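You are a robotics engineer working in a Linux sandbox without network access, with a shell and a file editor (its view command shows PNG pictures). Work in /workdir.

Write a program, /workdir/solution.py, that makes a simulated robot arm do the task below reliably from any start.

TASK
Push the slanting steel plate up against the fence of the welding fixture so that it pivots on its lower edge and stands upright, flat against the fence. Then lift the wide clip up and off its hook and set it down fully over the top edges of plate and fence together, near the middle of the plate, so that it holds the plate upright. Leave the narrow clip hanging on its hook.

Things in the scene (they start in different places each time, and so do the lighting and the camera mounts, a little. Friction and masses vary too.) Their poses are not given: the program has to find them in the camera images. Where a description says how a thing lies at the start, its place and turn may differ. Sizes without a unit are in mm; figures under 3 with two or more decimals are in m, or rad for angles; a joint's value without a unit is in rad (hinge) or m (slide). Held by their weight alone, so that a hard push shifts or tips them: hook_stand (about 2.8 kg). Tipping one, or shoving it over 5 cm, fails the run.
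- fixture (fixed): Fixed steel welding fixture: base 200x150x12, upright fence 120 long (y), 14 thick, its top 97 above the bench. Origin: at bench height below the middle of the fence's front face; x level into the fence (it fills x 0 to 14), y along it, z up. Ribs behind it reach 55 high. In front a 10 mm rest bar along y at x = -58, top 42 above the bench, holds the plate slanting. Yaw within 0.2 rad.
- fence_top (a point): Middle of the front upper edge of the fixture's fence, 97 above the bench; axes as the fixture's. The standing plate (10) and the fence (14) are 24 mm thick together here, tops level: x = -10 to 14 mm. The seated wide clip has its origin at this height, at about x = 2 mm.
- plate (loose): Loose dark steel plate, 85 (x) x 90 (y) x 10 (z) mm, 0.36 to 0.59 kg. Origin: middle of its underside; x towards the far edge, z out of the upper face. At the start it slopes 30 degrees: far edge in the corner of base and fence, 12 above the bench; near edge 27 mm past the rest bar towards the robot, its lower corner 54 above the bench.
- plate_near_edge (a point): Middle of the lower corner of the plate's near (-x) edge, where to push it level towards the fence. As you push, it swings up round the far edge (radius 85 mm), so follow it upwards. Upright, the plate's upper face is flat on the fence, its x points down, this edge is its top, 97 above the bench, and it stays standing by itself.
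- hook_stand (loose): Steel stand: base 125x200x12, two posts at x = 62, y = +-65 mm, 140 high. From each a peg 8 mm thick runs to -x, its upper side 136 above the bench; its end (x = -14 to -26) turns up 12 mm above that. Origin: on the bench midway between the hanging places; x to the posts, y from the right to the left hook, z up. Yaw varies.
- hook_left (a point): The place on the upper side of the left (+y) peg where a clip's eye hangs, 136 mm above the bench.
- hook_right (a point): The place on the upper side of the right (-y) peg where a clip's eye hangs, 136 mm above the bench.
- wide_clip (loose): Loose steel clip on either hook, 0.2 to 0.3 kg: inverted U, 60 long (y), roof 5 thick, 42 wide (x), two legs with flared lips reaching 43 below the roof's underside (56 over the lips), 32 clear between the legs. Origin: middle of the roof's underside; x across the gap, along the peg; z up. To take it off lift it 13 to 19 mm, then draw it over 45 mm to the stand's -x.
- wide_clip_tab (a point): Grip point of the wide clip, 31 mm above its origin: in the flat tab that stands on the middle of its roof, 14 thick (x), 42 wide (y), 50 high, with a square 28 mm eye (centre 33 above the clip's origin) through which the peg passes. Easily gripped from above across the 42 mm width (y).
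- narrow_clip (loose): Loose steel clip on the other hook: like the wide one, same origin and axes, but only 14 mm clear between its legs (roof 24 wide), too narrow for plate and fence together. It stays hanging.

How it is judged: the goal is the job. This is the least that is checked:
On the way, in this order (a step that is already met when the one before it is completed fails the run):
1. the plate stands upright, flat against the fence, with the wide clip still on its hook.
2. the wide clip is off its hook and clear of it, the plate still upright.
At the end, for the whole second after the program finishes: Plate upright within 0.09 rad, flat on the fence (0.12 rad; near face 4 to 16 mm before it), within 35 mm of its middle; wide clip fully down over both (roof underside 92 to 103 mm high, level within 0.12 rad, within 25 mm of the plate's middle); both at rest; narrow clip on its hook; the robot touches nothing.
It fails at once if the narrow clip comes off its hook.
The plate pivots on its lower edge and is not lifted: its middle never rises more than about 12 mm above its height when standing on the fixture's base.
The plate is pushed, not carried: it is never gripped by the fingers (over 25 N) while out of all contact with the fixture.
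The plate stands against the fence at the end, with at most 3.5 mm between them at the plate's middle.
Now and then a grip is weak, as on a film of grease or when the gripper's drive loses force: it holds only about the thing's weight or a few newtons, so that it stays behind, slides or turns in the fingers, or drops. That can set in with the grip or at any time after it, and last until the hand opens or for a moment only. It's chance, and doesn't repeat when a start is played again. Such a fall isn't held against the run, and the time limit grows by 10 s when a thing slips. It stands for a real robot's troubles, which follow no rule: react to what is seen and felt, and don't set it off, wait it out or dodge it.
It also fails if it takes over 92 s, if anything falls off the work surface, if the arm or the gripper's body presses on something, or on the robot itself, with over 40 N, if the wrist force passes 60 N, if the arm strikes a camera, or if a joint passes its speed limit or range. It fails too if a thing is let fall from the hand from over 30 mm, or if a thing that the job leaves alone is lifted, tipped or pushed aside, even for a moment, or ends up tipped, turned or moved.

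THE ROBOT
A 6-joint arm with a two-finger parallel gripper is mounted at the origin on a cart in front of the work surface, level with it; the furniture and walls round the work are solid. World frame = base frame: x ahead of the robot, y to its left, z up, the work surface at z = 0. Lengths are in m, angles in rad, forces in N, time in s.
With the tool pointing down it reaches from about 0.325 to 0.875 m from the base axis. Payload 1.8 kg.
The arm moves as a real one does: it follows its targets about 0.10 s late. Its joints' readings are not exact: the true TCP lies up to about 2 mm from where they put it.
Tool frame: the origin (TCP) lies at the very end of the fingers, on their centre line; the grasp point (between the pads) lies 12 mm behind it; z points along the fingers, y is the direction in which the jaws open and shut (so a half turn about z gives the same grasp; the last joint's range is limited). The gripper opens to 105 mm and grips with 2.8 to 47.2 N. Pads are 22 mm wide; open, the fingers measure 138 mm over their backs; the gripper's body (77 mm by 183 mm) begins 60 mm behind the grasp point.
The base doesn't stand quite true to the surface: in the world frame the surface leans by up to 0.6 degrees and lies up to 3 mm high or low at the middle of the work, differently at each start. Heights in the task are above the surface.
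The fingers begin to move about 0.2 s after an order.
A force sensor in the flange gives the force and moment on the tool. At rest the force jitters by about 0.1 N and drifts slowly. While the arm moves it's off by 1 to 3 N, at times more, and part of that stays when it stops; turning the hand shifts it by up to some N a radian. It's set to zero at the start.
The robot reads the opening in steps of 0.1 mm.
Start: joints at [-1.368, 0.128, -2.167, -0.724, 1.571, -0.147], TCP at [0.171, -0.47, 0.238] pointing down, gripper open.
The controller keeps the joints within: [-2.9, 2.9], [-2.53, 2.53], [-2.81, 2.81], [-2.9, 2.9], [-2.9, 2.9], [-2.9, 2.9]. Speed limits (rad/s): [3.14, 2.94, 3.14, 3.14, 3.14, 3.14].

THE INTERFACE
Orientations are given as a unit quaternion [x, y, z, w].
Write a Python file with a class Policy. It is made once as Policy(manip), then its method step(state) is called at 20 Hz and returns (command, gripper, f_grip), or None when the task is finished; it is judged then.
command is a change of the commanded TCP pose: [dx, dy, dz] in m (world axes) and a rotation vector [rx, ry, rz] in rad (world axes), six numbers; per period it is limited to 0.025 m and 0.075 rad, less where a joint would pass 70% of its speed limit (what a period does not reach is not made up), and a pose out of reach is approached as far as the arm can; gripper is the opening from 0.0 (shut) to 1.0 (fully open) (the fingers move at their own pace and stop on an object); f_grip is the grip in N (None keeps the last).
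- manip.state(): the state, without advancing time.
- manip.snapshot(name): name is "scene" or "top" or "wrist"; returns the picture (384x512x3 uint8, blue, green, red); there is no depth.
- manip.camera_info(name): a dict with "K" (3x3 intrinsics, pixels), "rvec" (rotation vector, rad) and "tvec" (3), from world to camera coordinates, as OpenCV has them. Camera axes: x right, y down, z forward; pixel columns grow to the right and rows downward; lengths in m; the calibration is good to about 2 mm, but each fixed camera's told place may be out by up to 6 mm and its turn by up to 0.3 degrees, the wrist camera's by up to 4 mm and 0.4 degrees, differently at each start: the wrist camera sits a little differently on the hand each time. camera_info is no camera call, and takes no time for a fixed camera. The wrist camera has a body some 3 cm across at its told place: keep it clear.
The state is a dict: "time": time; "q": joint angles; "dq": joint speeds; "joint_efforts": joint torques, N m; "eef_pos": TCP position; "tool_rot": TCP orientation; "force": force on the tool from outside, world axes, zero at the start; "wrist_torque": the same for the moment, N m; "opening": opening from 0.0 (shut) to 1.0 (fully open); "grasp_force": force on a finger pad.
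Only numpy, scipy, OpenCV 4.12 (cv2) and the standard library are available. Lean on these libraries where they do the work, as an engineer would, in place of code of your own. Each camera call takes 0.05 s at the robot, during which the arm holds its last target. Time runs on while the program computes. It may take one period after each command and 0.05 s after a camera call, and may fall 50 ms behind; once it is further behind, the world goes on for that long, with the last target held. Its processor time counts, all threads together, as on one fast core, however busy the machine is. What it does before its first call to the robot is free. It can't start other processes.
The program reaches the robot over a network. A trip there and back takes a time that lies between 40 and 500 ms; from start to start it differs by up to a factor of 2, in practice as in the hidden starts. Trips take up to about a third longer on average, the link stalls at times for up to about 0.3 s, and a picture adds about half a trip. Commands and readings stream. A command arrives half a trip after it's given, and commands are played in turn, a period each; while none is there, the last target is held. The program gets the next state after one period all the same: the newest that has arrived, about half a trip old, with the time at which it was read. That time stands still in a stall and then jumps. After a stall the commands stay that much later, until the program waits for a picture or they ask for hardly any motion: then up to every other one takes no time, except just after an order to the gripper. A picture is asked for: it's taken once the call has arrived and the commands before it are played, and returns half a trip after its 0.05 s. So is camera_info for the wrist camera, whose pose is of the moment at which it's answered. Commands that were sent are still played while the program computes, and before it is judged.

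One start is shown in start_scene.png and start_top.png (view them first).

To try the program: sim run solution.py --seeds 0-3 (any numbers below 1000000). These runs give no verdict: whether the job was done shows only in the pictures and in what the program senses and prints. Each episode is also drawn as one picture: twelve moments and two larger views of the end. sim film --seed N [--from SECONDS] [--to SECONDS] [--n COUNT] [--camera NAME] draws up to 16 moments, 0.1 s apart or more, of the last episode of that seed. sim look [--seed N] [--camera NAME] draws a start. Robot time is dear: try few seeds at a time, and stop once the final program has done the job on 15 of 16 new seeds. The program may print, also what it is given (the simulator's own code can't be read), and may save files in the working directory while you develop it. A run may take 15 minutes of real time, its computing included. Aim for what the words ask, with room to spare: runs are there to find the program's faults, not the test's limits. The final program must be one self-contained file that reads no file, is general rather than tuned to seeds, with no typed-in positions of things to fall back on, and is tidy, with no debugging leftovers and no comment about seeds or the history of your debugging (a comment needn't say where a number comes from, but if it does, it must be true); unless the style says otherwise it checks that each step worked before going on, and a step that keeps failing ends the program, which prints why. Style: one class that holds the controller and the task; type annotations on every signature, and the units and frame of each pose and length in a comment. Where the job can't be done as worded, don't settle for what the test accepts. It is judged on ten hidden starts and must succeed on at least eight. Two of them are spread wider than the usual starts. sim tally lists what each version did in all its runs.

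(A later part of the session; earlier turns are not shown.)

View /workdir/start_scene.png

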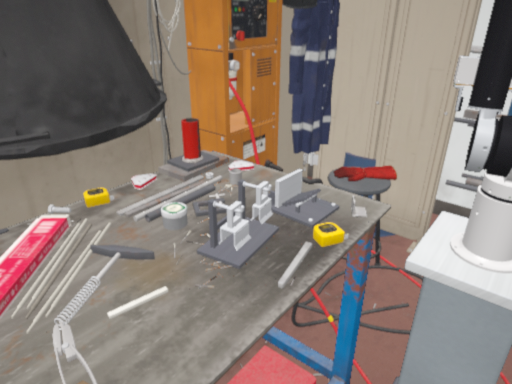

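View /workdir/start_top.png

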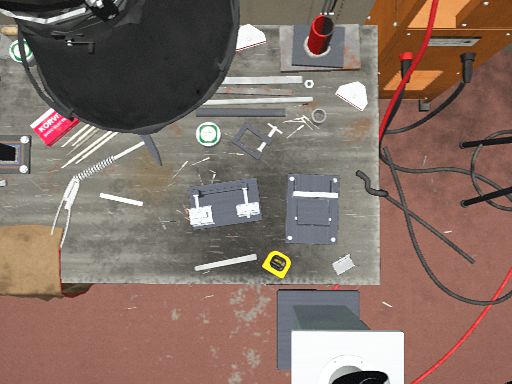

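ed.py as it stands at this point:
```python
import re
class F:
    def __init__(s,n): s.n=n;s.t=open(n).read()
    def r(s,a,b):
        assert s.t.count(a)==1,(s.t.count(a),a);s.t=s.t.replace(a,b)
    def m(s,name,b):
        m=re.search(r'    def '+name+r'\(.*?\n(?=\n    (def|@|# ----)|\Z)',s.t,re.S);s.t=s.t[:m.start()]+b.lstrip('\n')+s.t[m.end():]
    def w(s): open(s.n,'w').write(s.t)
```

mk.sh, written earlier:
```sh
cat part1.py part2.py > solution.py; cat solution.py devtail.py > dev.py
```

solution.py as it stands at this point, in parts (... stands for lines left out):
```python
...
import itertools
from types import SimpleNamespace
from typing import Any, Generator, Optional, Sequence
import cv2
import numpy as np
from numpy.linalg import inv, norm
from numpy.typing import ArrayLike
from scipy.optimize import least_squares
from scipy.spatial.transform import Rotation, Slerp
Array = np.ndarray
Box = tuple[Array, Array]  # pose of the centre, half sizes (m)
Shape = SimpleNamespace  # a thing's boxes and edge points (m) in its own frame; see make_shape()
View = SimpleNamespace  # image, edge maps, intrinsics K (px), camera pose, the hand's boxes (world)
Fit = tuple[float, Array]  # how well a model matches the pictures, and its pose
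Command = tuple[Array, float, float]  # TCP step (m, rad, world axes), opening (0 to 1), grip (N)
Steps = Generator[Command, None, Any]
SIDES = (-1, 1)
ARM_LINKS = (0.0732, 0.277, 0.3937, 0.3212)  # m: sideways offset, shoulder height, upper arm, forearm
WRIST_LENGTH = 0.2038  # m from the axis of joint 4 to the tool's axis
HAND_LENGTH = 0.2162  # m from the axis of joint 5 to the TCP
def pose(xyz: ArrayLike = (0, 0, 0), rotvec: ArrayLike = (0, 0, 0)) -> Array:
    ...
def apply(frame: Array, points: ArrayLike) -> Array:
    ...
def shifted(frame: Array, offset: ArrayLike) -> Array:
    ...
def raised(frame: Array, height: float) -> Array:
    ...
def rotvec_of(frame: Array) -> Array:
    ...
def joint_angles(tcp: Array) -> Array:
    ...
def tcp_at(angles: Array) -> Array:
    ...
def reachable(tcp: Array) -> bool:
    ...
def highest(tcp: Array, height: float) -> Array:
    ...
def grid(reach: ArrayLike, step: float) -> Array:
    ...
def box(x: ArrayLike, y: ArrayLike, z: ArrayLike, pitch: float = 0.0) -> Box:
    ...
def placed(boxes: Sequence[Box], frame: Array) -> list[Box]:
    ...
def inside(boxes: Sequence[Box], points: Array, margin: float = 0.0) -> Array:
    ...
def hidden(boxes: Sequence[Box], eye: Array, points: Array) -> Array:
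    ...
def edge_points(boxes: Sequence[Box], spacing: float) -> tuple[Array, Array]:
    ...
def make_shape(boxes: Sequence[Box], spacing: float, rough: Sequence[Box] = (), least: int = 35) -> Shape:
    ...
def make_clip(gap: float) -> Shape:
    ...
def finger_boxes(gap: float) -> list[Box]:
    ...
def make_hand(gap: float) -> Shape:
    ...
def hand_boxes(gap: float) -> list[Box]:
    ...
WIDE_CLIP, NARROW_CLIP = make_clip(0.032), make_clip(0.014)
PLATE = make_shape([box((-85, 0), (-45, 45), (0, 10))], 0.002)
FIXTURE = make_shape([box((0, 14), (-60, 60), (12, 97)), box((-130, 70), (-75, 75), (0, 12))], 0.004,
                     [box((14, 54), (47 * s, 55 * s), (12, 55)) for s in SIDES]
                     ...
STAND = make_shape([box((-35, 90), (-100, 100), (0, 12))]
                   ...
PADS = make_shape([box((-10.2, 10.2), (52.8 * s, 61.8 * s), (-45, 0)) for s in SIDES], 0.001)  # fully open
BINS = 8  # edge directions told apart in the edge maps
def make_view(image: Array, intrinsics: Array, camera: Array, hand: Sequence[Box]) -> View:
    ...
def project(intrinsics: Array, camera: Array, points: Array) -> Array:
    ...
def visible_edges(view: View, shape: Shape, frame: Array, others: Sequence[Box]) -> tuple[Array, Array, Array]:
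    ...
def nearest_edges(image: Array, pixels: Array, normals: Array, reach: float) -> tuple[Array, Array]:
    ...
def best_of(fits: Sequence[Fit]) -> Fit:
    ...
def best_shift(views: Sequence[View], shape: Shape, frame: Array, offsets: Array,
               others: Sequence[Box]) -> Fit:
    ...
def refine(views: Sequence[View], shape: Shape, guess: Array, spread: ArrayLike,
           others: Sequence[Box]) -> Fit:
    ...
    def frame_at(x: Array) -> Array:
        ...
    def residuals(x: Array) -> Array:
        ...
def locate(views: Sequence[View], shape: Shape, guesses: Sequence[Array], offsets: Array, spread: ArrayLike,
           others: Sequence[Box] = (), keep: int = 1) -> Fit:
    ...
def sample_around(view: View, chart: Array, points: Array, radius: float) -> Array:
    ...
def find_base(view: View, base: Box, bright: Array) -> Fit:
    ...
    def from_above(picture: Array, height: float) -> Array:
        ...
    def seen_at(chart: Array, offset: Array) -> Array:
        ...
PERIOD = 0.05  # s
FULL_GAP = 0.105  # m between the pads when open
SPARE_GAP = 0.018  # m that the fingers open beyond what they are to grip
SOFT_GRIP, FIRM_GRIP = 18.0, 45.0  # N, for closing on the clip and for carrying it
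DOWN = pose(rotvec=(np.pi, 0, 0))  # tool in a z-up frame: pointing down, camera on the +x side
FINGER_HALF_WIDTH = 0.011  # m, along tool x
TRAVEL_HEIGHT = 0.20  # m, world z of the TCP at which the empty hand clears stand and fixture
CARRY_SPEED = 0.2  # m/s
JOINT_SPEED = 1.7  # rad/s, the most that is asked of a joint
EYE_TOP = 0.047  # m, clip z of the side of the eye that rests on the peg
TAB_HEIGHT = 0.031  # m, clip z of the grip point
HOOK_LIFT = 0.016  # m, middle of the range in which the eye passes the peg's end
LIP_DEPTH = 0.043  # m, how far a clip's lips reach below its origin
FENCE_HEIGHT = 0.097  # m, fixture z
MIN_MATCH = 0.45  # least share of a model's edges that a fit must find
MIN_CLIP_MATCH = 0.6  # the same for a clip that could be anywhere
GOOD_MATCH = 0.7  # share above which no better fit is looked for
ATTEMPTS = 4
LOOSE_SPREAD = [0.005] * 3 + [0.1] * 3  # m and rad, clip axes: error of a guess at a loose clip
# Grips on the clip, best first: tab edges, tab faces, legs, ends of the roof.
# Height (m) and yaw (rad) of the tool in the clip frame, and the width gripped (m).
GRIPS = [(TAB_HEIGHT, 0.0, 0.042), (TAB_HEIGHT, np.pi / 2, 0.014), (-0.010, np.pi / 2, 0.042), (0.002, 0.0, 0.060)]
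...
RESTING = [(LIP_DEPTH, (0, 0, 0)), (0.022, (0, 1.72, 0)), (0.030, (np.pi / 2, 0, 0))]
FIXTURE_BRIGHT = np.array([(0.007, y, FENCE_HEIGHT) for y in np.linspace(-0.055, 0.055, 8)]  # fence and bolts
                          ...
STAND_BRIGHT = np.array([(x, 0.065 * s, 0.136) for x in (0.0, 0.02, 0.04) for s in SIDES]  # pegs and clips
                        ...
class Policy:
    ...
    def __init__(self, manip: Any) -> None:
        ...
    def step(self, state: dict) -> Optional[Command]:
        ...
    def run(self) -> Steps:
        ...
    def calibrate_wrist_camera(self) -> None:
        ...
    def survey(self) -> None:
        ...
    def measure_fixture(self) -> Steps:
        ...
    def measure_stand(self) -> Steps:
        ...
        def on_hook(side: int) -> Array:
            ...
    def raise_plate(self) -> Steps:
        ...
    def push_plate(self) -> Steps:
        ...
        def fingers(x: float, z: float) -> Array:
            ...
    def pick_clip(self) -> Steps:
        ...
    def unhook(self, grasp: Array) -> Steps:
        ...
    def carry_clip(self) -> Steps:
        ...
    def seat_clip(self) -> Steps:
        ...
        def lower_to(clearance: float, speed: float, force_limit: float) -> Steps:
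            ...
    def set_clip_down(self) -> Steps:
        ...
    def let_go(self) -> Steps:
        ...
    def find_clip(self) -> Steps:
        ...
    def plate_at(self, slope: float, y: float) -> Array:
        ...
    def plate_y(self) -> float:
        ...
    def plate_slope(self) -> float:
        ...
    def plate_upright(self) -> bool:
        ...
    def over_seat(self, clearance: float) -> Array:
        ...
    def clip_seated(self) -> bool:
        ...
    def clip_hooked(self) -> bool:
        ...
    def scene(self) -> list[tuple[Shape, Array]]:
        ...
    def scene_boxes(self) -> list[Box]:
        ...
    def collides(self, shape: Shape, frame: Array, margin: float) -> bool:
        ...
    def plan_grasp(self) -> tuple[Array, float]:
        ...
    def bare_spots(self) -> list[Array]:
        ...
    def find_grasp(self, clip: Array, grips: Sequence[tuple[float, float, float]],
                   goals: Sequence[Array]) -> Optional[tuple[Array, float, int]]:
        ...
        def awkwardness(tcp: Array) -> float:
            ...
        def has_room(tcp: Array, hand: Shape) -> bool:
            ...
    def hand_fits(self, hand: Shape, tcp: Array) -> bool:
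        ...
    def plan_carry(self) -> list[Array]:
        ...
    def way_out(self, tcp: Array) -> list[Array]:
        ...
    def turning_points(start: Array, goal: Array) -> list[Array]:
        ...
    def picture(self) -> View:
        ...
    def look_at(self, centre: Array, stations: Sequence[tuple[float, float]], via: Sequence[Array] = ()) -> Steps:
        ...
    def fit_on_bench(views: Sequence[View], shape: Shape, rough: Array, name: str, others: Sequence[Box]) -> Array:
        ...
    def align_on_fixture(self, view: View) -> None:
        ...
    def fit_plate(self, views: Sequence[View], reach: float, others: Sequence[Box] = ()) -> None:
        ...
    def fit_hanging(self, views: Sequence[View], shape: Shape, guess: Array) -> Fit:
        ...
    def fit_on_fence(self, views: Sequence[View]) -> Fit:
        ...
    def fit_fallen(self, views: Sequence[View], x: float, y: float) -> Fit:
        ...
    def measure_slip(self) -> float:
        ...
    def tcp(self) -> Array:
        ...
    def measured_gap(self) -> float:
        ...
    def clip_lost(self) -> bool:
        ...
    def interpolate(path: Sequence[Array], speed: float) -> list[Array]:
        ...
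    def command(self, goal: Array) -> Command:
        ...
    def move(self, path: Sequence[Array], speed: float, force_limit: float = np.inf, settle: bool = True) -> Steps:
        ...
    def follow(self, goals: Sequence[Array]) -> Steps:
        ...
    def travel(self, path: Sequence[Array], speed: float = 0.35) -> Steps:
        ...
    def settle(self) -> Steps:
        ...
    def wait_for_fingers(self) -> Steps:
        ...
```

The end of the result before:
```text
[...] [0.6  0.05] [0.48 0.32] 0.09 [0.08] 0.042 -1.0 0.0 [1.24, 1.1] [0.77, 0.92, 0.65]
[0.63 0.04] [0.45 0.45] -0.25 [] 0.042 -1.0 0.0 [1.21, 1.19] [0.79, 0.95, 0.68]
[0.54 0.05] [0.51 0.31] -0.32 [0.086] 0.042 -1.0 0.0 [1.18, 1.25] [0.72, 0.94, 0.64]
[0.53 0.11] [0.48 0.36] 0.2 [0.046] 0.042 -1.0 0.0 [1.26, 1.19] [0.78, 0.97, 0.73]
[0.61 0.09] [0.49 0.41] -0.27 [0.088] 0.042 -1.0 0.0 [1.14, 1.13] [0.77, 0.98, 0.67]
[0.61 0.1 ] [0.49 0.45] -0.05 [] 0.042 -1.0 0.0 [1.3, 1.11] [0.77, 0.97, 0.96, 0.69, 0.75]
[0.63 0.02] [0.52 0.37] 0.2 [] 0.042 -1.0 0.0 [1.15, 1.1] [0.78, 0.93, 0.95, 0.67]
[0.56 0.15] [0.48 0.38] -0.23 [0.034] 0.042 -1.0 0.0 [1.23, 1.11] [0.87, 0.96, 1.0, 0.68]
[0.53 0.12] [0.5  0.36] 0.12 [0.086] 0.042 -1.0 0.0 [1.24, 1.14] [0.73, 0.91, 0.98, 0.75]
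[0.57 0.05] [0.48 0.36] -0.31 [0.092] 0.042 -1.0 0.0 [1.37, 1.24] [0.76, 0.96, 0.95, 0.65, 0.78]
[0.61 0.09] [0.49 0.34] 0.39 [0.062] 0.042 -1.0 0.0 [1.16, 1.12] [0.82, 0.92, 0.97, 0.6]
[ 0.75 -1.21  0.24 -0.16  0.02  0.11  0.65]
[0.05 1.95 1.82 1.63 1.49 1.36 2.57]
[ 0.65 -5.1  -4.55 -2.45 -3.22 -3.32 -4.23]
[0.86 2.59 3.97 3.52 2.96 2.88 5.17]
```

```bash
cd /workdir; export OPENBLAS_NUM_THREADS=1; python3 - <<'E'
from solution import *
import pickle,glob
d=pickle.load(open(sorted(glob.glob('d/s*.pkl'))[0],'rb'))
P=dict(top=[(470,20),(462,90),(420,170),(350,225),(285,248),(200,243),(140,218),(80,150)],scene=[(358,190),(340,235),(290,262),(200,287),(100,305),(0,310)])
a=np.linspace(0,2*np.pi,4000)
def rim(x): return apply(pose(x[:3],(x[3],x[4],0)),np.c_[np.cos(a),np.sin(a),0*a]*x[5])
def res(x): return [norm(project(np.array(d[c][1]['K']),inv(pose(d[c][1]['tvec'],d[c][1]['rvec'])),rim(x))-np.array(p)/2,axis=1).min() for c in P for p in P[c]]
r=least_squares(res,[.85,.52,.33,0,0,.25]);R=rim(r.x);print(r.x.round(3),np.round(r.fun,1),R[R[:,0].argmin()].round(3))
E
sed -i 's/^MIN_MATCH = 0.45/MIN_MATCH = 0.4/' part2.py; sh mk.sh; sed -n '345,1000p' solution.py
```

```text
[ 0.908  0.556  0.307 -0.102 -0.038  0.25 ] [0.3 0.1 0.  1.  0.2 0.2 1.  0.4 0.7 0.6 0.8 0.8 0.3 0.4] [0.658 0.555 0.298]
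    smooth = cv2.GaussianBlur(view.image, (0, 0), 0.8)
    centre, half = base
    slopes = np.array(np.gradient(from_above(np.log(smooth + 10), 2 * half[2]), axis=(0, 1)))
    slopes = np.ascontiguousarray(slopes.transpose(0, 3, 1, 2))
    white = {z: np.clip((from_above(smooth.min(2), z) - 130) / 70, 0, 1) for z in set(bright[:, 2])}
    rim = np.array([(s, t, 0) for s in SIDES for t in np.linspace(-0.85, 0.85, 12)])
    results = []
    for yaw in np.arange(-0.8, 0.81, 0.04):
        turn = pose(rotvec=(0, 0, yaw))
        edge_x, edge_y = (np.minimum(np.abs(float(a) * slopes[0] + float(b) * slopes[1]).max(0) / 0.08, 1)
                          for a, b in turn[:2, :2].T)
        edge = edge_x - edge_y
        outline = (sum(seen_at(edge, p) for p in apply(turn @ centre, rim * half))
                   - sum(seen_at(edge, p) for p in apply(turn @ centre, rim[:, [1, 0, 2]] * half)))
        shine = sum(seen_at(white[p[2]], apply(turn, p)) for p in bright)
        score = outline / (2 * len(rim)) + 0.6 * shine / len(bright)
        row, column = np.unravel_index(score.argmax(), score.shape)
        results.append((float(score.max()), shifted(turn, (xs[row + border], ys[column + border], 0))))
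    return best_of(results)


# ---------------------------------------------------------------- controller and task

PERIOD = 0.05  # s
FULL_GAP = 0.105  # m between the pads when open
SPARE_GAP = 0.018  # m that the fingers open beyond what they are to grip
SOFT_GRIP, FIRM_GRIP = 18.0, 45.0  # N, for closing on the clip and for carrying it
DOWN = pose(rotvec=(np.pi, 0, 0))  # tool in a z-up frame: pointing down, camera on the +x side
FINGER_HALF_WIDTH = 0.011  # m, along tool x
TRAVEL_HEIGHT = 0.20  # m, world z of the TCP at which the empty hand clears stand and fixture
CARRY_SPEED = 0.2  # m/s
JOINT_SPEED = 1.7  # rad/s, the most that is asked of a joint
EYE_TOP = 0.047  # m, clip z of the side of the eye that rests on the peg
TAB_HEIGHT = 0.031  # m, clip z of the grip point
HOOK_LIFT = 0.016  # m, middle of the range in which the eye passes the peg's end
LIP_DEPTH = 0.043  # m, how far a clip's lips reach below its origin
FENCE_HEIGHT = 0.097  # m, fixture z
MIN_MATCH = 0.4  # least share of a model's edges that a fit must find
MIN_CLIP_MATCH = 0.6  # the same for a clip that could be anywhere
GOOD_MATCH = 0.7  # share above which no better fit is looked for
ATTEMPTS = 4
LOOSE_SPREAD = [0.005] * 3 + [0.1] * 3  # m and rad, clip axes: error of a guess at a loose clip
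# Grips on the clip, best first: tab edges, tab faces, legs, ends of the roof.
# Height (m) and yaw (rad) of the tool in the clip frame, and the width gripped (m).
GRIPS = [(TAB_HEIGHT, 0.0, 0.042), (TAB_HEIGHT, np.pi / 2, 0.014), (-0.010, np.pi / 2, 0.042), (0.002, 0.0, 0.060)]
# The clip on its lips, its side and its end: height (m) of its origin above the bench, rotation vector (rad).
RESTING = [(LIP_DEPTH, (0, 0, 0)), (0.022, (0, 1.72, 0)), (0.030, (np.pi / 2, 0, 0))]

FIXTURE_BRIGHT = np.array([(0.007, y, FENCE_HEIGHT) for y in np.linspace(-0.055, 0.055, 8)]  # fence and bolts
                          + [(x, 0.063 * s, 0.016) for x in (-0.118, 0.058) for s in SIDES])  # m, fixture frame
STAND_BRIGHT = np.array([(x, 0.065 * s, 0.136) for x in (0.0, 0.02, 0.04) for s in SIDES]  # pegs and clips
                        + [(0.0, y * s, 0.094) for y in (0.045, 0.085) for s in SIDES])  # m, stand frame


class Policy:
    """Runs the task as a generator that yields one command per period."""

    def __init__(self, manip: Any) -> None:
        self.manip = manip
        self.state: dict = {}
        self.target = np.eye(4)  # commanded TCP pose
        self.gap = FULL_GAP  # commanded distance between the pads, m
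        self.grip = SOFT_GRIP  # commanded grip, N
        self.overview: Optional[View] = None  # top picture of the start
        self.intrinsics = np.eye(3)  # wrist camera, px
        self.mount = np.eye(4)  # wrist camera in the tool frame
        self.fixture = np.eye(4)  # poses of the things as last seen
        self.plate = np.eye(4)
        self.stand = np.eye(4)
        self.narrow_clip = np.eye(4)
        self.clip = np.eye(4)  # the wide one
        self.hanging = np.eye(4)  # pose of the wide clip on its hook
        self.seat_yaw = 0.0  # rad, fixture frame: the clip fits either way round
        self.stopover: Optional[Array] = None  # pose in which to stand a fallen clip before gripping it anew
        self.held = np.eye(4)  # wide clip in the tool frame
        self.held_width: Optional[float] = None  # m between the pads while they hold the clip
        self.steps = self.run()

    def step(self, state: dict) -> Optional[Command]:
        self.state = state
        if self.held_width is not None and state["grasp_force"] > 1 and not self.clip_lost():
            self.clip = self.tcp() @ self.held
        try:
            return next(self.steps, None)
        except RuntimeError as error:
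            print(f"Stopped at {state['time']:.1f} s: {error}")
            return None

    # ---- the task

    def run(self) -> Steps:
        self.target = self.tcp()
        self.calibrate_wrist_camera()
        self.survey()
        yield from self.measure_fixture()
        yield from self.raise_plate()
        yield from self.measure_stand()
        for _ in range(ATTEMPTS):
            trouble = yield from self.pick_clip()
            if not trouble and self.stopover is not None:
                trouble = yield from self.set_clip_down()
            elif not trouble:
                trouble = (yield from self.carry_clip()) or (yield from self.seat_clip())
            if trouble:
                print(f"At {self.state['time']:.1f} s: {trouble}")
            yield from self.let_go()
            yield from self.find_clip()
            if self.clip_seated():
                if not self.plate_upright():
                    raise RuntimeError("the wide clip is on the fence, but the plate does not stand under it")
                print("Done: the plate stands against the fence with the wide clip over both")
                return
            if not self.plate_upright():
                yield from self.raise_plate()
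        raise RuntimeError(f"the wide clip is not seated after {ATTEMPTS} attempts")

    def calibrate_wrist_camera(self) -> None:
        """Correct the camera's told mount by where it sees the open finger pads."""
        info = self.manip.camera_info("wrist")
        self.intrinsics = np.array(info["K"])
        told = inv(pose(info["tvec"], info["rvec"]) @ self.tcp())  # camera in the tool frame
        view = make_view(self.manip.snapshot("wrist"), self.intrinsics, told, [])
        match, pads = locate([view], PADS, [pose()], grid([0.005] * 3, 0.001), [0.002] * 3 + [0.003] * 3)
        if match < MIN_MATCH:
            raise RuntimeError("the wrist camera does not show the finger pads")
        self.mount = inv(pads) @ told

    def survey(self) -> None:
        """Find fixture and stand roughly with the top camera."""
        image, info = self.manip.snapshot("top"), self.manip.camera_info("top")
        self.overview = make_view(image, np.array(info["K"]), inv(pose(info["tvec"], info["rvec"])), [])
        fixture_score, self.fixture = find_base(self.overview, FIXTURE.boxes[1], FIXTURE_BRIGHT)
        stand_score, self.stand = find_base(self.overview, STAND.boxes[0], STAND_BRIGHT)
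        if min(fixture_score, stand_score) < 0.6:
            raise RuntimeError("the top camera does not show both the fixture and the hook stand")

    def measure_fixture(self) -> Steps:
        """Swing over to the fixture and measure it and the plate."""
        centre = self.fixture @ pose((-0.025, 0, 0.05))
        midway = (self.target[:2, 3] + centre[:2, 3]) / 2
        midway *= norm(self.target[:2, 3]) / norm(midway)  # go round the base, not past it
        via = pose((*midway, self.target[2, 3]), (0, 0, np.arctan2(midway[1], midway[0]))) @ DOWN
        views = yield from self.look_at(centre, [(-0.05, 0.25), (0.05, 0.25)], [via])
        self.fixture = self.fit_on_bench(views, FIXTURE, self.fixture, "fixture",
                                         placed(PLATE.boxes, self.plate_at(np.pi / 6, 0)))
        self.plate = self.plate_at(np.pi / 6, 0)
        self.fit_plate(views, 0.03)

    def measure_stand(self) -> Steps:
        """Measure the stand and both clips, and tell which is the wide one."""
        views = yield from self.look_at(self.stand @ pose((0.005, 0, 0.1)), [(-0.05, 0.25), (0.05, 0.25)])

        def on_hook(side: int) -> Array:
            return self.stand @ pose((0, 0.065 * side, 0.136 - EYE_TOP))

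        clips = [b for side in SIDES for b in placed(WIDE_CLIP.boxes, on_hook(side))]
        self.stand = self.fit_on_bench(views, STAND, self.stand, "hook stand", clips)
        fits = [(self.fit_hanging(views, WIDE_CLIP, on_hook(side)),
                 self.fit_hanging(views, NARROW_CLIP, on_hook(-side))) for side in SIDES]
        (match, self.clip), (_, self.narrow_clip) = max(fits, key=lambda pair: pair[0][0] + pair[1][0])
        if match < MIN_MATCH:
            raise RuntimeError("the wide clip is not seen on either hook")
        self.hanging = self.clip

    def raise_plate(self) -> Steps:
        """Push the plate upright, and look whether it stands."""
        for _ in range(ATTEMPTS):
            yield from self.push_plate()
            views = yield from self.look_at(self.fixture @ pose((-0.03, 0, 0.06)), [(0.04, 0.3)])
            self.align_on_fixture(views[0])
            self.fit_plate(views, 0.012)
            if self.plate_upright():
                return
        raise RuntimeError(f"the plate is not upright after {ATTEMPTS} pushes")

    def push_plate(self) -> Steps:
        """Push the plate's near edge along its arc with the fingers' sides, then press it home."""
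        def fingers(x: float, z: float) -> Array:
            """TCP pose with the fingers' front at x and their ends at z (m, fixture frame)."""
            return self.fixture @ pose((x - FINGER_HALF_WIDTH, y, z)) @ DOWN

        slopes = np.linspace(self.plate_slope() - 0.13, 1.53, 16)  # rad, starting short of the plate
        edge_x = -0.010 * np.sin(slopes) - 0.085 * np.cos(slopes)  # m, fixture frame
        edge_z = 0.012 + 0.085 * np.sin(slopes)
        # The fingers rise faster than the edge, so that friction helps it up instead of jamming it.
        ends_z = edge_z - 0.010 - 0.2 * (FENCE_HEIGHT - edge_z)
        start_x = edge_x[0] - 0.008
        self.gap = 0.02
        hand = make_hand(self.gap)
        for y in self.plate_y() - np.array([0, 0.012, 0.024]):  # m, fixture frame: off centre if the stand is near
            if not any(inside(placed(hand.boxes, fingers(x, ends_z[0])), apply(frame, shape.outline), 0.008).any()
                       for x in (start_x, edge_x[-1]) for shape, frame in self.scene()[2:]):
                break
        yield from self.travel([fingers(start_x - 0.01, 0.15), fingers(start_x, ends_z[0])], 0.2)
        if (yield from self.move([fingers(x, z) for x, z in zip(edge_x, ends_z)], 0.05, 20)):
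            yield from self.move([fingers(-0.0095, ends_z[-1])], 0.004, 3)
        back = shifted(self.target, -0.015 * self.fixture[:3, 0])
        yield from self.move([back, raised(back, 0.13)], 0.1, settle=False)
        self.gap = FULL_GAP

    def pick_clip(self) -> Steps:
        """Grip the wide clip and lift it free. Returns what went wrong, if anything."""
        hooked = self.clip_hooked()
        grasp, width = self.plan_grasp()
        in_hand = inv(grasp) @ self.clip  # clip in the tool frame
        self.gap = width + SPARE_GAP
        before, above = self.way_out(grasp)
        yield from self.travel([*self.turning_points(self.target, above), above, before])
        for _ in range(ATTEMPTS if hooked else 2):
            self.gap, self.held_width = width + SPARE_GAP, None
            yield from self.wait_for_fingers()
            if not (yield from self.move([grasp], 0.06 if hooked else 0.04, 6)):
                return "the fingers met something on the way to the clip"
            self.gap, self.grip = 0.0, SOFT_GRIP
            yield from self.wait_for_fingers()
            if abs(self.measured_gap() - width) > 0.008:
                return "the fingers did not close on the clip"
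            self.held_width, self.held = self.measured_gap(), in_hand
            self.grip = FIRM_GRIP
            yield self.command(self.target)
            self.measure_slip()
            lifted = yield from self.move([shifted(grasp, (0, 0, HOOK_LIFT))], 0.04, 12)
            if (lifted and self.measure_slip() < (0.002 if hooked else 0.005)
                    and self.state["grasp_force"] > 0.7 * FIRM_GRIP):
                if hooked:
                    return (yield from self.unhook(grasp))
                yield from self.move([before], 0.1, 15)
                return None
            print(f"At {self.state['time']:.1f} s: the grip is weak; putting the clip back")
            yield from self.move([grasp], 0.015, 5)
        return "the clip cannot be lifted with this grip"

    def unhook(self, grasp: Array) -> Steps:
        """Draw the lifted clip over the peg's end, else hang it back at TCP pose `grasp` and return why."""
        lifted = self.target
        if (yield from self.move([shifted(lifted, -0.068 * self.stand[:3, 0])], 0.05, 6)):
            return None
        if not self.clip_lost():
            yield from self.move([lifted], 0.06)
            yield from self.move([grasp], 0.02, 5)
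        return "the clip did not come over the end of the peg"

    def carry_clip(self) -> Steps:
        """Bring the clip above its seat. Returns what went wrong, if anything."""
        for _ in range(ATTEMPTS):
            self.measure_slip()
            if not self.clip_lost() and (yield from self.move(self.plan_carry(), CARRY_SPEED, 20)):
                return None
            if self.clip_lost():
                return "the clip fell on the way to the fence"
        raise RuntimeError("the clip keeps meeting something on the way to the fence")

    def seat_clip(self) -> Steps:
        """Lower the clip over plate and fence. Returns what went wrong, if anything."""
        def lower_to(clearance: float, speed: float, force_limit: float) -> Steps:
            return self.move([self.over_seat(clearance) @ inv(self.held)], speed, force_limit)

        for _ in range(ATTEMPTS):
            self.measure_slip()
            if (yield from lower_to(0.008, 0.06, 10)) and (yield from lower_to(0.004 - LIP_DEPTH, 0.03, 8)):
                yield from lower_to(-0.003 - LIP_DEPTH, 0.005, 2.5)
            if self.clip_lost():
                return "the clip slipped out above the fence"
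            if apply(inv(self.fixture), self.clip[:3, 3])[2] < FENCE_HEIGHT + 0.008:
                return None
            yield from lower_to(0.015, 0.06, np.inf)
< truncated lines 268-402 >
...  """The most upright of `grips` that can take the clip from pose `clip` to one of the poses `goals`.

        Returns the TCP pose for picking, the width (m) gripped and the index of the goal.
        """
        def awkwardness(tcp: Array) -> float:
            return np.arccos(min(-tcp[2, 2], 1)) ** 2 + 0.1 * tcp[1, 1]

        def has_room(tcp: Array, hand: Shape) -> bool:
            stops = [tcp, *self.way_out(tcp)]
            return (all(map(reachable, [*stops, shifted(tcp, (0, 0, 0.12))]))
                    and all(self.hand_fits(hand, stop) for stop in stops))

        holds, options = [], []
        for rank, (height, yaw, width) in enumerate(grips):
            hand = make_hand(width + SPARE_GAP)
            for flip, lean, depth in itertools.product((0, np.pi), np.linspace(-1.65, 1.65, 23), (0.016, 0.004)):
                hold = (pose((0, 0, height), (0, 0, yaw + flip)) @ pose(rotvec=(0, lean, 0))
                        @ DOWN @ pose((0, 0, depth)))  # tool in the clip frame
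                pick = clip @ hold
                if pick[2, 2] > -0.05 or inside(placed(hand.boxes[:1], hold), WIDE_CLIP.points, 0.002).any():
                    continue
                cost = awkwardness(pick) + 0.3 * rank - 30 * depth
                options += [(cost + awkwardness(put), len(holds), index, put)
                            for index, put in enumerate(goal @ hold for goal in goals) if put[2, 2] < -0.05]
                holds.append((pick, hand, width))
        can_pick = {}
        for _, number, index, put in sorted(options, key=lambda option: option[0]):
            pick, hand, width = holds[number]
            if number not in can_pick:
                can_pick[number] = has_room(pick, hand)
            if can_pick[number] and has_room(put, hand):
                return pick, width, index
        return None

    def hand_fits(self, hand: Shape, tcp: Array) -> bool:
        """Whether the hand at pose `tcp`, and the wrist link behind it, clear the bench and the things."""
        _, lift, elbow, bend, _, _ = joint_angles(tcp)
        link_height = apply(tcp, (0, 0, -HAND_LENGTH))[2] - WRIST_LENGTH * np.cos(lift - elbow + bend)  # m, world
        corners = np.vstack([apply(tcp @ centre, half * grid((1, 1, 1), 1)) for centre, half in hand.boxes])
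        return (link_height > 0.09 and corners[:, 2].min() > self.fixture[2, 3] + 0.001
                and not self.collides(hand, tcp, 0.002))

    def plan_carry(self) -> list[Array]:
        """TCP poses that take the held clip above its seat: low past the stand if there is room, else over it."""
        goal = self.over_seat(0.025) @ inv(self.held)
        x, y, _ = apply(inv(self.stand), self.target[:3, 3])  # m, stand frame
        beside = shifted(self.target, min(-0.13 - y, 0) * self.stand[:3, 1]) if x < -0.05 else self.target
        if max(self.target[2, 2], goal[2, 2]) < -0.95:
            for first in (beside, raised(self.target, goal[2, 3])):
                path = [first, raised(beside, goal[2, 3]), *self.turning_points(self.target, goal), goal]
                if all(reachable(tcp) and not self.collides(WIDE_CLIP, tcp @ self.held, 0.005)
                       for tcp in self.interpolate([self.target, *path], CARRY_SPEED)):
                    return path
        goal = self.over_seat(0.075) @ inv(self.held)
        start = highest(self.target, goal[2, 3])
        return [start, *self.turning_points(start, goal), goal]

    def way_out(self, tcp: Array) -> list[Array]:
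        """Two TCP poses that lead from pose `tcp` back along the fingers and then up above the things."""
        back = tcp @ pose((0, 0, -0.055))
        return [back, raised(back, TRAVEL_HEIGHT - 0.025)]

    @staticmethod
    def turning_points(start: Array, goal: Array) -> list[Array]:
        """TCP poses between two that make a large turn of the hand the way its joints can, without dipping."""
        first, last = joint_angles(start), joint_angles(goal)
        if not np.isfinite([first, last]).all() or np.abs(first - last)[4:].max() < 0.8:
            return []
        return [raised(tcp_at(angles), min(start[2, 3], goal[2, 3])) for angles in np.linspace(first, last, 8)[1:-1]]

    # ---- seeing

    def picture(self) -> View:
        """Take a wrist picture; the arm must be at rest."""
        image = self.manip.snapshot("wrist")
        self.state = self.manip.state()
        tcp = self.tcp()
        return make_view(image, self.intrinsics, tcp @ self.mount, placed(hand_boxes(self.measured_gap()), tcp))

    def look_at(self, centre: Array, stations: Sequence[tuple[float, float]], via: Sequence[Array] = ()) -> Steps:
        """Return views from above of the z-up pose `centre`, going there by the TCP poses `via`.

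        A station is an offset (m) along the y of `centre` and a lean (rad) of the hand towards its -x.
        """
        views = []
        for offset, most_lean in stations:
            for lean in np.arange(most_lean, -0.6, -0.1):  # less lean where the elbow would fold too far
                tcp = centre @ pose((0, offset, 0), (0, -lean, 0)) @ DOWN
                sight = (tcp @ self.mount)[:3, :3] @ (0, -0.08, 1)  # world; passes above the fingers
                tcp = shifted(tcp, -tcp[:3, :3] @ self.mount[:3, 3])
                tcp = shifted(tcp, sight * (TRAVEL_HEIGHT - tcp[2, 3]) / sight[2])
                if reachable(tcp) and joint_angles(tcp)[2] > -2.55:
                    break
            yield from self.travel([tcp] if views else [*via, *self.turning_points(self.target, tcp), tcp])
            views.append(self.picture())
        return views

    @staticmethod
    def fit_on_bench(views: Sequence[View], shape: Shape, rough: Array, name: str, others: Sequence[Box]) -> Array:
        """Exact pose of a thing that stands on the bench near the pose `rough`."""
        guesses = [rough @ pose((0, 0, z), (0, 0, yaw)) for yaw in (-0.04, -0.02, 0, 0.02, 0.04) for z in (-0.003, 0.003)]
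        match, frame = locate(views, shape, guesses, grid((0.02, 0.02, 0), 0.002),
                              [0.004] * 3 + [0.003, 0.003, 0.03], others, keep=2)
        if match < MIN_MATCH:
            raise RuntimeError(f"the wrist camera does not show the {name} where the top camera did")
        return frame

    def align_on_fixture(self, view: View) -> None:
        """Take the arm's error out of a view's camera pose by where it shows the fixture."""
        match, seen = locate([view], FIXTURE, [self.fixture], grid((0.005, 0.005, 0), 0.001),
                             [0.002] * 6, placed(PLATE.boxes, self.plate_at(np.pi / 2, self.plate_y())))
        if match > MIN_MATCH:
            view.camera = self.fixture @ inv(seen) @ view.camera

    def fit_plate(self, views: Sequence[View], reach: float, others: Sequence[Box] = ()) -> None:
        """Measure the plate, slanting or standing, within `reach` (m along the fence) of its last place."""
        guesses = [self.plate_at(slope, self.plate_y()) for slope in (np.pi / 6, np.pi / 2)]
        match, self.plate = locate(views, PLATE, guesses, grid((0.0015, reach, 0), 0.0015) @ self.fixture[:3, :3].T,
                                   [0.001, 0.004, 0.001, 0.005, 0.02, 0.005],
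                                   [*placed(FIXTURE.boxes, self.fixture), *others], keep=2)
        if match < MIN_MATCH:
            raise RuntimeError("the plate is not seen on the fixture")

    def fit_hanging(self, views: Sequence[View], shape: Shape, guess: Array) -> Fit:
        """Match and pose of a clip that hangs on the peg near the pose `guess`."""
        guesses = [guess @ pose(rotvec=(0, 0, yaw)) for yaw in (-0.1, 0, 0.1)]
        return locate(views, shape, guesses, grid((0.018, 0.009, 0), 0.0015) @ self.stand[:3, :3].T,
                      [0.003] * 3 + [0.03, 0.03, 0.1], placed(STAND.boxes, self.stand))

    def fit_on_fence(self, views: Sequence[View]) -> Fit:
        """Match and pose of the wide clip anywhere along the fence's top."""
        offsets = grid((0.008, 0.05, 0.006), 0.002) @ self.fixture[:3, :3].T
        return locate(views, WIDE_CLIP, [self.over_seat(-LIP_DEPTH)], offsets, LOOSE_SPREAD, self.scene_boxes())

    def fit_fallen(self, views: Sequence[View], x: float, y: float) -> Fit:
        """Match and pose of the wide clip after it fell near (x, y) (m, world)."""
        ranked = []
        for height, rotvec in RESTING:
            centre = np.array((x, y, self.fixture[2, 3] + height + 0.004))
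            offsets = grid((0.16, 0.16, 0), 0.004)
            before, *now = (sample_around(view, view.image.min(2), centre + offsets, 0.01)
                            for view in (self.overview, *views))
            brightened = offsets[np.argsort(np.min(now, axis=0) - before)[-500:]]
            fits = [best_shift(views, WIDE_CLIP, pose(centre, (0, 0, yaw)) @ pose(rotvec=rotvec), brightened, ())
                    for yaw in np.arange(0, 2 * np.pi if any(rotvec) else np.pi, np.pi / 16)]
            ranked += sorted(fits, key=lambda fit: -fit[0])[:3]
        best, scene = (0.0, self.clip), self.scene_boxes()
        for _, frame in sorted(ranked, key=lambda fit: -fit[0])[:6]:
            for step in (0.2, 0.1):  # rad: it may lean on something
                guesses = [frame @ pose(rotvec=turn) for turn in grid([step] * 3, step)]
                match, frame = locate(views, WIDE_CLIP, guesses, grid((0.006, 0.006, 0.009), 0.003),
                                      LOOSE_SPREAD, scene, keep=2)
                if not self.collides(WIDE_CLIP, frame, -0.005):
                    best = best_of([best, (match, frame)])
            if best[0] > GOOD_MATCH:
                break
        return best

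    def measure_slip(self) -> float:
        """Measure the clip in the hand again; returns how far (m) its tab has moved, infinite if it is not seen."""
        if self.clip_lost():
            return np.inf
        view = self.picture()
        tcp, tab = self.tcp(), (0, 0, TAB_HEIGHT)
        expected = tcp @ self.held
        pivot = tcp @ pose((0, 0, -0.012))
        guesses = [pivot @ pose(rotvec=(0, turn, 0)) @ inv(pivot) @ expected for turn in np.linspace(-0.5, 0.5, 11)]
        offsets = (grid((0.006, 0, 0.02), 0.001) + (0, 0, 0.015)) @ tcp[:3, :3].T
        match, clip = locate([view], WIDE_CLIP, guesses, offsets, [0.003] * 3 + [0.05] * 3, self.scene_boxes(), keep=2)
        if match < MIN_MATCH or self.clip_lost():
            return np.inf
        self.held = inv(tcp) @ clip
        return float(norm(apply(clip, tab) - apply(expected, tab)))

    # ---- moving

    def tcp(self) -> Array:
        """Measured TCP pose."""
        return pose(self.state["eef_pos"], Rotation.from_quat(self.state["tool_rot"]).as_rotvec())

    def measured_gap(self) -> float:
        """Distance (m) between the pads."""
        return self.state["opening"] * FULL_GAP

    def clip_lost(self) -> bool:
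        return self.held_width is not None and self.measured_gap() < self.held_width - 0.005

    @staticmethod
    def interpolate(path: Sequence[Array], speed: float) -> list[Array]:
        """TCP poses, one per period, along the poses `path` at up to `speed` (m/s), with rounded corners."""
        path = np.array(path)
        turns = Rotation.from_matrix(path[:, :3, :3])
        durations = np.maximum(norm(np.diff(path[:, :3, 3], axis=0), axis=1) / speed,
                               (turns[1:] * turns[:-1].inv()).magnitude() / 1.2)  # at most 1.2 rad/s
        knots = np.r_[0, np.cumsum(durations + 1e-6)]
        ramp = 6 if speed > 0.1 else 3  # periods
        times = np.clip(np.arange(2 - ramp, np.ceil(knots[-1] / PERIOD) + ramp) * PERIOD, 0, knots[-1])
        tracks = [times] + [np.interp(times, knots, path[:, axis, 3]) for axis in range(3)]
        times, *xyz = (np.convolve(track, np.ones(ramp) / ramp, "valid") for track in tracks)
        rotvecs = Slerp(knots, turns)(np.minimum(times, knots[-1])).as_rotvec()
        return [pose(position, rotvec) for position, rotvec in zip(np.transpose(xyz), rotvecs)]

    def command(self, goal: Array) -> Command:
        """The command that takes the commanded TCP pose to `goal`."""
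        change = np.r_[goal[:3, 3] - self.target[:3, 3], rotvec_of(goal @ inv(self.target))]
        self.target = goal
        return change, self.gap / FULL_GAP, self.grip

    def move(self, path: Sequence[Array], speed: float, force_limit: float = np.inf, settle: bool = True) -> Steps:
        """Follow TCP poses at `speed` (m/s); returns whether the end was reached.

        It stops early if the force changes by `force_limit` (N) or the clip leaves the fingers.
        """
        goals = self.interpolate([self.target, *path], speed)
        if not all(map(reachable, goals)):
            raise RuntimeError("a move would take the arm out of its reach")
        rest_force = np.array(self.state["force"])
        for command in itertools.chain(self.follow(goals), self.settle() if settle else ()):
            yield command
            if self.clip_lost():
                return False
            if norm(self.state["force"] - rest_force) > force_limit:
                yield from self.move([self.tcp()], 0.1)  # back to where the force was felt
                return False
        return True

    def follow(self, goals: Sequence[Array]) -> Steps:
        """Command TCP poses in turn. Steps too fast for a joint, which the controller would cut, are split."""
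        for goal in goals:
            parts = int(np.abs(joint_angles(goal) - joint_angles(self.target)).max() / (JOINT_SPEED * PERIOD)) + 1
            start, change = self.target, inv(self.target) @ goal
            for share in np.arange(1, parts + 1) / parts:
                yield self.command(start @ pose(share * change[:3, 3], share * rotvec_of(change)))

    def travel(self, path: Sequence[Array], speed: float = 0.35) -> Steps:
        """Follow TCP poses through free space at `speed` (m/s)."""
        if not (yield from self.move(path, speed, 30)):
            raise RuntimeError("the hand met an obstacle in what should be free space")

    def settle(self) -> Steps:
        """Wait, for 1.5 s at most, until the arm rests at the commanded pose."""
        for periods in range(30):
            yield self.command(self.target)
            there = norm(self.state["eef_pos"] - self.target[:3, 3]) < 0.003
            if periods > 2 and there and np.abs(self.state["dq"]).max() < 0.015:
                return

    def wait_for_fingers(self) -> Steps:
        """Wait, for 2.5 s at most, until the fingers are at the commanded gap or have shut on something."""
        gaps = []
        for _ in range(50):
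            gaps.append(self.measured_gap())
            gripping = self.gap == 0 and self.state["grasp_force"] > 1 and len(gaps) > 5 and np.ptp(gaps[-5:]) < 3e-4
            if gripping or abs(gaps[-1] - self.gap) < 0.002:
                return
            yield self.command(self.target)
```

```bash
cd /workdir; python3 - <<'E'
from ed import F
f=F('part2.py')
f.r('''        hand = make_hand(self.gap)
''','''        hand, stand = make_hand(self.gap), apply(self.stand, STAND.outline)
''')
f.r('''apply(frame, shape.outline), 0.008).any()
                       for x in (start_x, edge_x[-1]) for shape, frame in self.scene()[2:]):''','''stand, 0.025).any()
                       for x in (start_x, edge_x[-1])):''')
f.r("placed(hand.boxes, fingers(x","placed(hand.boxes[:1], fingers(x")
f.r('''        if self.target[2, 3] < 0.16:
            yield from self.move(self.way_out(self.target), 0.15, settle=False)''','''        way = self.way_out(self.target)
        if self.target[2, 3] < TRAVEL_HEIGHT and all(map(reachable, way)):
            yield from self.move(way, 0.15, settle=False)''')
f.r("self.move([lifted], 0.06)","self.move([lifted], 0.05, 25)")
f.r('''        return float(norm(apply(clip, tab) - apply(expected, tab)))''','''        slip = float(norm(apply(clip, tab) - apply(expected, tab)))
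        if slip > 0.003:
            print(f"At {self.state['time']:.1f} s: the clip has shifted {1000 * slip:.0f} mm in the fingers")
        return slip''')
f.r("pose in which to stand a fallen clip before","pose in which to put a fallen clip before")
f.r('''[rough @ pose((0, 0, z), (0, 0, yaw)) for yaw in (-0.04, -0.02, 0, 0.02, 0.04) for z''','''[rough @ pose((0, 0, z), (0, 0, yaw)) for yaw in np.linspace(-0.04, 0.04, 5) for z''')
f.w()
E
sh mk.sh; awk 'length>120{print FNR": "length}' solution.py; sim run solution.py --seeds 1000-1007 | grep -v drawn
```

```text
seed 1000: ran (36.03 s, 1.29 s of it while the program computed)
  peaks (forces smoothed over 0.04 s; joint_speed as a share of its limit): {'wrist_N': 23.44, 'joint_speed': 0.44}
  printed:
    Done: the plate stands against the fence with the wide clip over both
seed 1001: ran (39.83 s, 1.32 s of it while the program computed)
  peaks (forces smoothed over 0.04 s; joint_speed as a share of its limit): {'wrist_N': 7.64, 'joint_speed': 0.44}
  printed:
    Done: the plate stands against the fence with the wide clip over both
seed 1002: ran (38.67 s, 1.26 s of it while the program computed)
  peaks (forces smoothed over 0.04 s; joint_speed as a share of its limit): {'wrist_N': 6.94, 'joint_speed': 0.44}
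  printed:
    Done: the plate stands against the fence with the wide clip over both
seed 1003: ran (37.23 s, 1.31 s of it while the program computed)
  peaks (forces smoothed over 0.04 s; joint_speed as a share of its limit): {'wrist_N': 14.81, 'joint_speed': 0.45}
  printed:
    Done: the plate stands against the fence with the wide clip over both
seed 1004: ran (40.91 s, 1.27 s of it while the program computed)
  peaks (forces smoothed over 0.04 s; joint_speed as a share of its limit): {'wrist_N': 11.86, 'joint_speed': 0.44}
  printed:
    Done: the plate stands against the fence with the wide clip over both
seed 1005: ran (41.53 s, 1.31 s of it while the program computed)
  peaks (forces smoothed over 0.04 s; joint_speed as a share of its limit): {'wrist_N': 19.95, 'joint_speed': 0.44}
  printed:
    Done: the plate stands against the fence with the wide clip over both
seed 1006: ran (36.03 s, 1.25 s of it while the program computed)
  peaks (forces smoothed over 0.04 s; joint_speed as a share of its limit): {'wrist_N': 16.01, 'joint_speed': 0.43}
  printed:
    Done: the plate stands against the fence with the wide clip over both
seed 1007: ran (40.03 s, 1.3 s of it while the program computed)
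  peaks (forces smoothed over 0.04 s; joint_speed as a share of its limit): {'wrist_N': 16.38, 'joint_speed': 0.48}
  printed:
    Done: the plate stands against the fence with the wide clip over both
8 run
```

```bash
cd /workdir; sim run solution.py --seeds 1008-1015 | grep -v drawn; python3 - <<'E'
import cv2,glob,numpy as np
o=[]
for s in range(1000,1016):
    im=cv2.imread(glob.glob(f'pics/film_*_{s}.png')[0]);a=im[675+40:675+300,190:450];b=im[675+110:675+370,600+190:600+450]
    t=cv2.convertScaleAbs(np.hstack([a,b]),alpha=1.35);cv2.putText(t,str(s),(3,15),0,.5,(0,255,255));o.append(t)
cv2.imwrite('m.png',np.vstack([np.hstack(o[i:i+4]) for i in range(0,16,4)]))
E
```

View /workdir/m.png

```text
seed 1008: ran (35.48 s, 1.27 s of it while the program computed)
  peaks (forces smoothed over 0.04 s; joint_speed as a share of its limit): {'wrist_N': 15.82, 'joint_speed': 0.41}
  printed:
    Done: the plate stands against the fence with the wide clip over both
seed 1009: ran (39.57 s, 1.34 s of it while the program computed)
  peaks (forces smoothed over 0.04 s; joint_speed as a share of its limit): {'wrist_N': 8.48, 'joint_speed': 0.45}
  printed:
    Done: the plate stands against the fence with the wide clip over both
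seed 1010: ran (37.33 s, 1.18 s of it while the program computed)
  peaks (forces smoothed over 0.04 s; joint_speed as a share of its limit): {'wrist_N': 20.71, 'joint_speed': 0.44}
  printed:
    Done: the plate stands against the fence with the wide clip over both
seed 1011: ran (37.33 s, 1.19 s of it while the program computed)
  peaks (forces smoothed over 0.04 s; joint_speed as a share of its limit): {'wrist_N': 19.81, 'joint_speed': 0.46}
  printed:
    Done: the plate stands against the fence with the wide clip over both
seed 1012: ran (35.98 s, 1.31 s of it while the program computed)
  peaks (forces smoothed over 0.04 s; joint_speed as a share of its limit): {'wrist_N': 16.4, 'joint_speed': 0.43}
  printed:
    Done: the plate stands against the fence with the wide clip over both
seed 1013: ran (38.51 s, 1.33 s of it while the program computed)
  peaks (forces smoothed over 0.04 s; joint_speed as a share of its limit): {'wrist_N': 12.28, 'joint_speed': 0.43}
  printed:
    Done: the plate stands against the fence with the wide clip over both
seed 1014: ran (39.35 s, 1.4 s of it while the program computed)
  peaks (forces smoothed over 0.04 s; joint_speed as a share of its limit): {'wrist_N': 13.12, 'joint_speed': 0.45}
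  printed:
    Done: the plate stands against the fence with the wide clip over both
seed 1015: ran (36.9 s, 1.27 s of it while the program computed)
  peaks (forces smoothed over 0.04 s; joint_speed as a share of its limit): {'wrist_N': 11.95, 'joint_speed': 0.4}
  printed:
    Done: the plate stands against the fence with the wide clip over both
8 run
```

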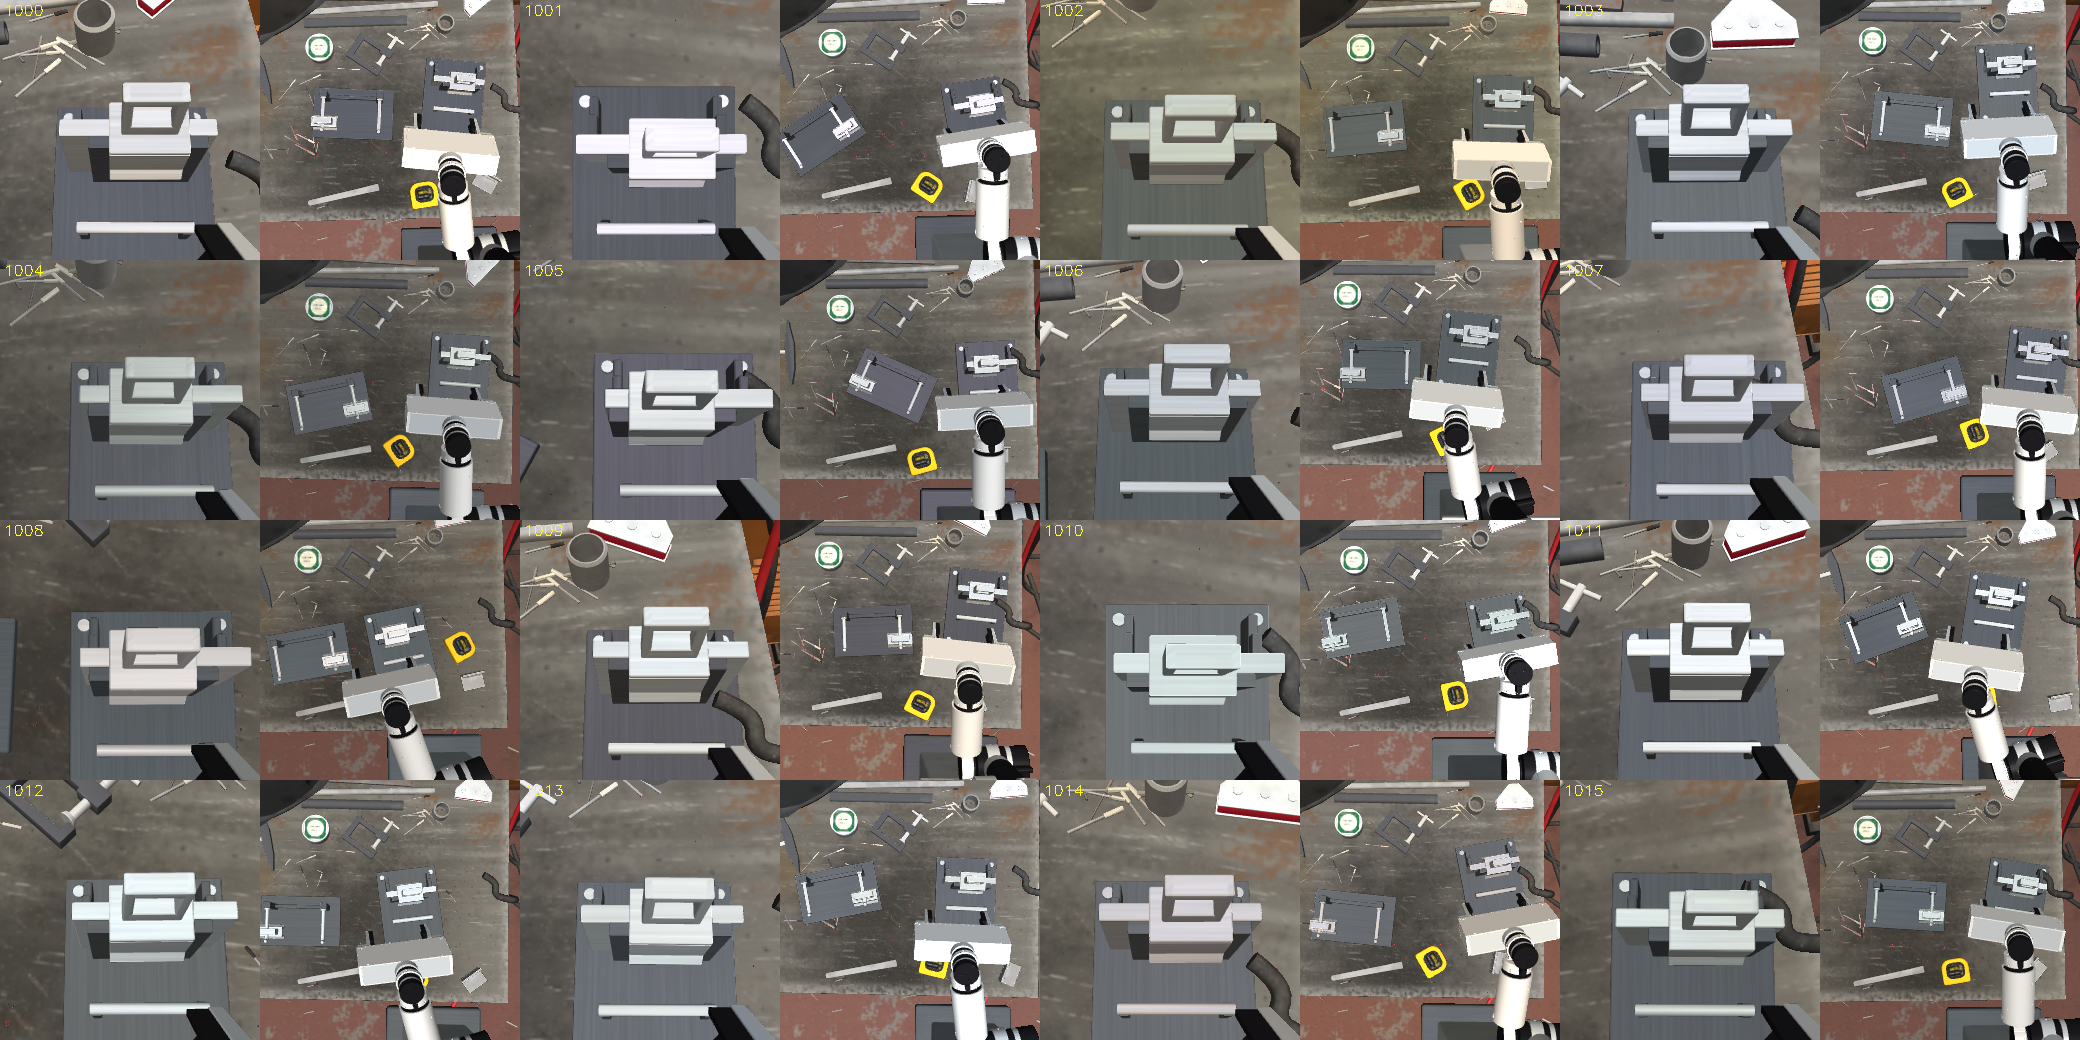

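```bash
cd /workdir; sim tally | tail -20; python3 - <<'E'
import ast,re
s=open('solution.py').read();t=ast.parse(s)
print('unannotated',[n.name for n in ast.walk(t) if isinstance(n,ast.FunctionDef) and (n.returns is None or any(a.annotation is None and a.arg!='self' for a in n.args.args))])
print('classes',[n.name for n in ast.walk(t) if isinstance(n,ast.ClassDef)],re.findall(r'seed|open\(|pickle',s))
print('unused',[n for n in re.findall(r'def (\w+)',s)+re.findall(r'^([A-Z_]+) =',s,re.M) if len(re.findall(r'\b'+n+r'\b',s))<2])
E
mkdir -p dev; mv $(ls | grep -vE '^(solution.py|start_.*|pics|dev)$') dev/; ls
```

```text
version 1, p0.py: 2 runs, on seeds 0-1; peak wrist force 0 N, highest fall 0 mm, largest shift of a thing to be left alone 0 mm
version 2, p1.py: 2 runs, on seeds 0-1; peak wrist force 2 N, highest fall 0 mm, largest shift of a thing to be left alone 0 mm
version 3, dev.py: 1 runs, on seeds 1; peak wrist force 29 N, highest fall 0 mm, largest shift of a thing to be left alone 0 mm
version 4, dev.py: 6 runs, on seeds 2-7; peak wrist force 16 N, highest fall 0 mm, largest shift of a thing to be left alone 0 mm
version 5, drop.py: 6 runs, on seeds 10-15; peak wrist force 61 N, highest fall 110 mm, largest shift of a thing to be left alone 52 mm
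version 6, drop.py: 6 runs, on seeds 10-12,15-17; peak wrist force 20 N, highest fall 82 mm, largest shift of a thing to be left alone 5 mm
version 7, drop.py: 4 runs, on seeds 10,16,18-19; peak wrist force 22 N, highest fall 115 mm, largest shift of a thing to be left alone 9 mm
version 8, tip.py: 6 runs, on seeds 20-25; peak wrist force 22 N, highest fall 37 mm, largest shift of a thing to be left alone 9 mm
version 9, solution.py as it stands: 16 runs, on seeds 1000-1015; peak wrist force 23 N, highest fall 0 mm, largest shift of a thing to be left alone 0 mm
unannotated []
classes ['Policy'] []
unused ['__init__']
dev
pics
solution.py
start_scene.png
start_top.png
```

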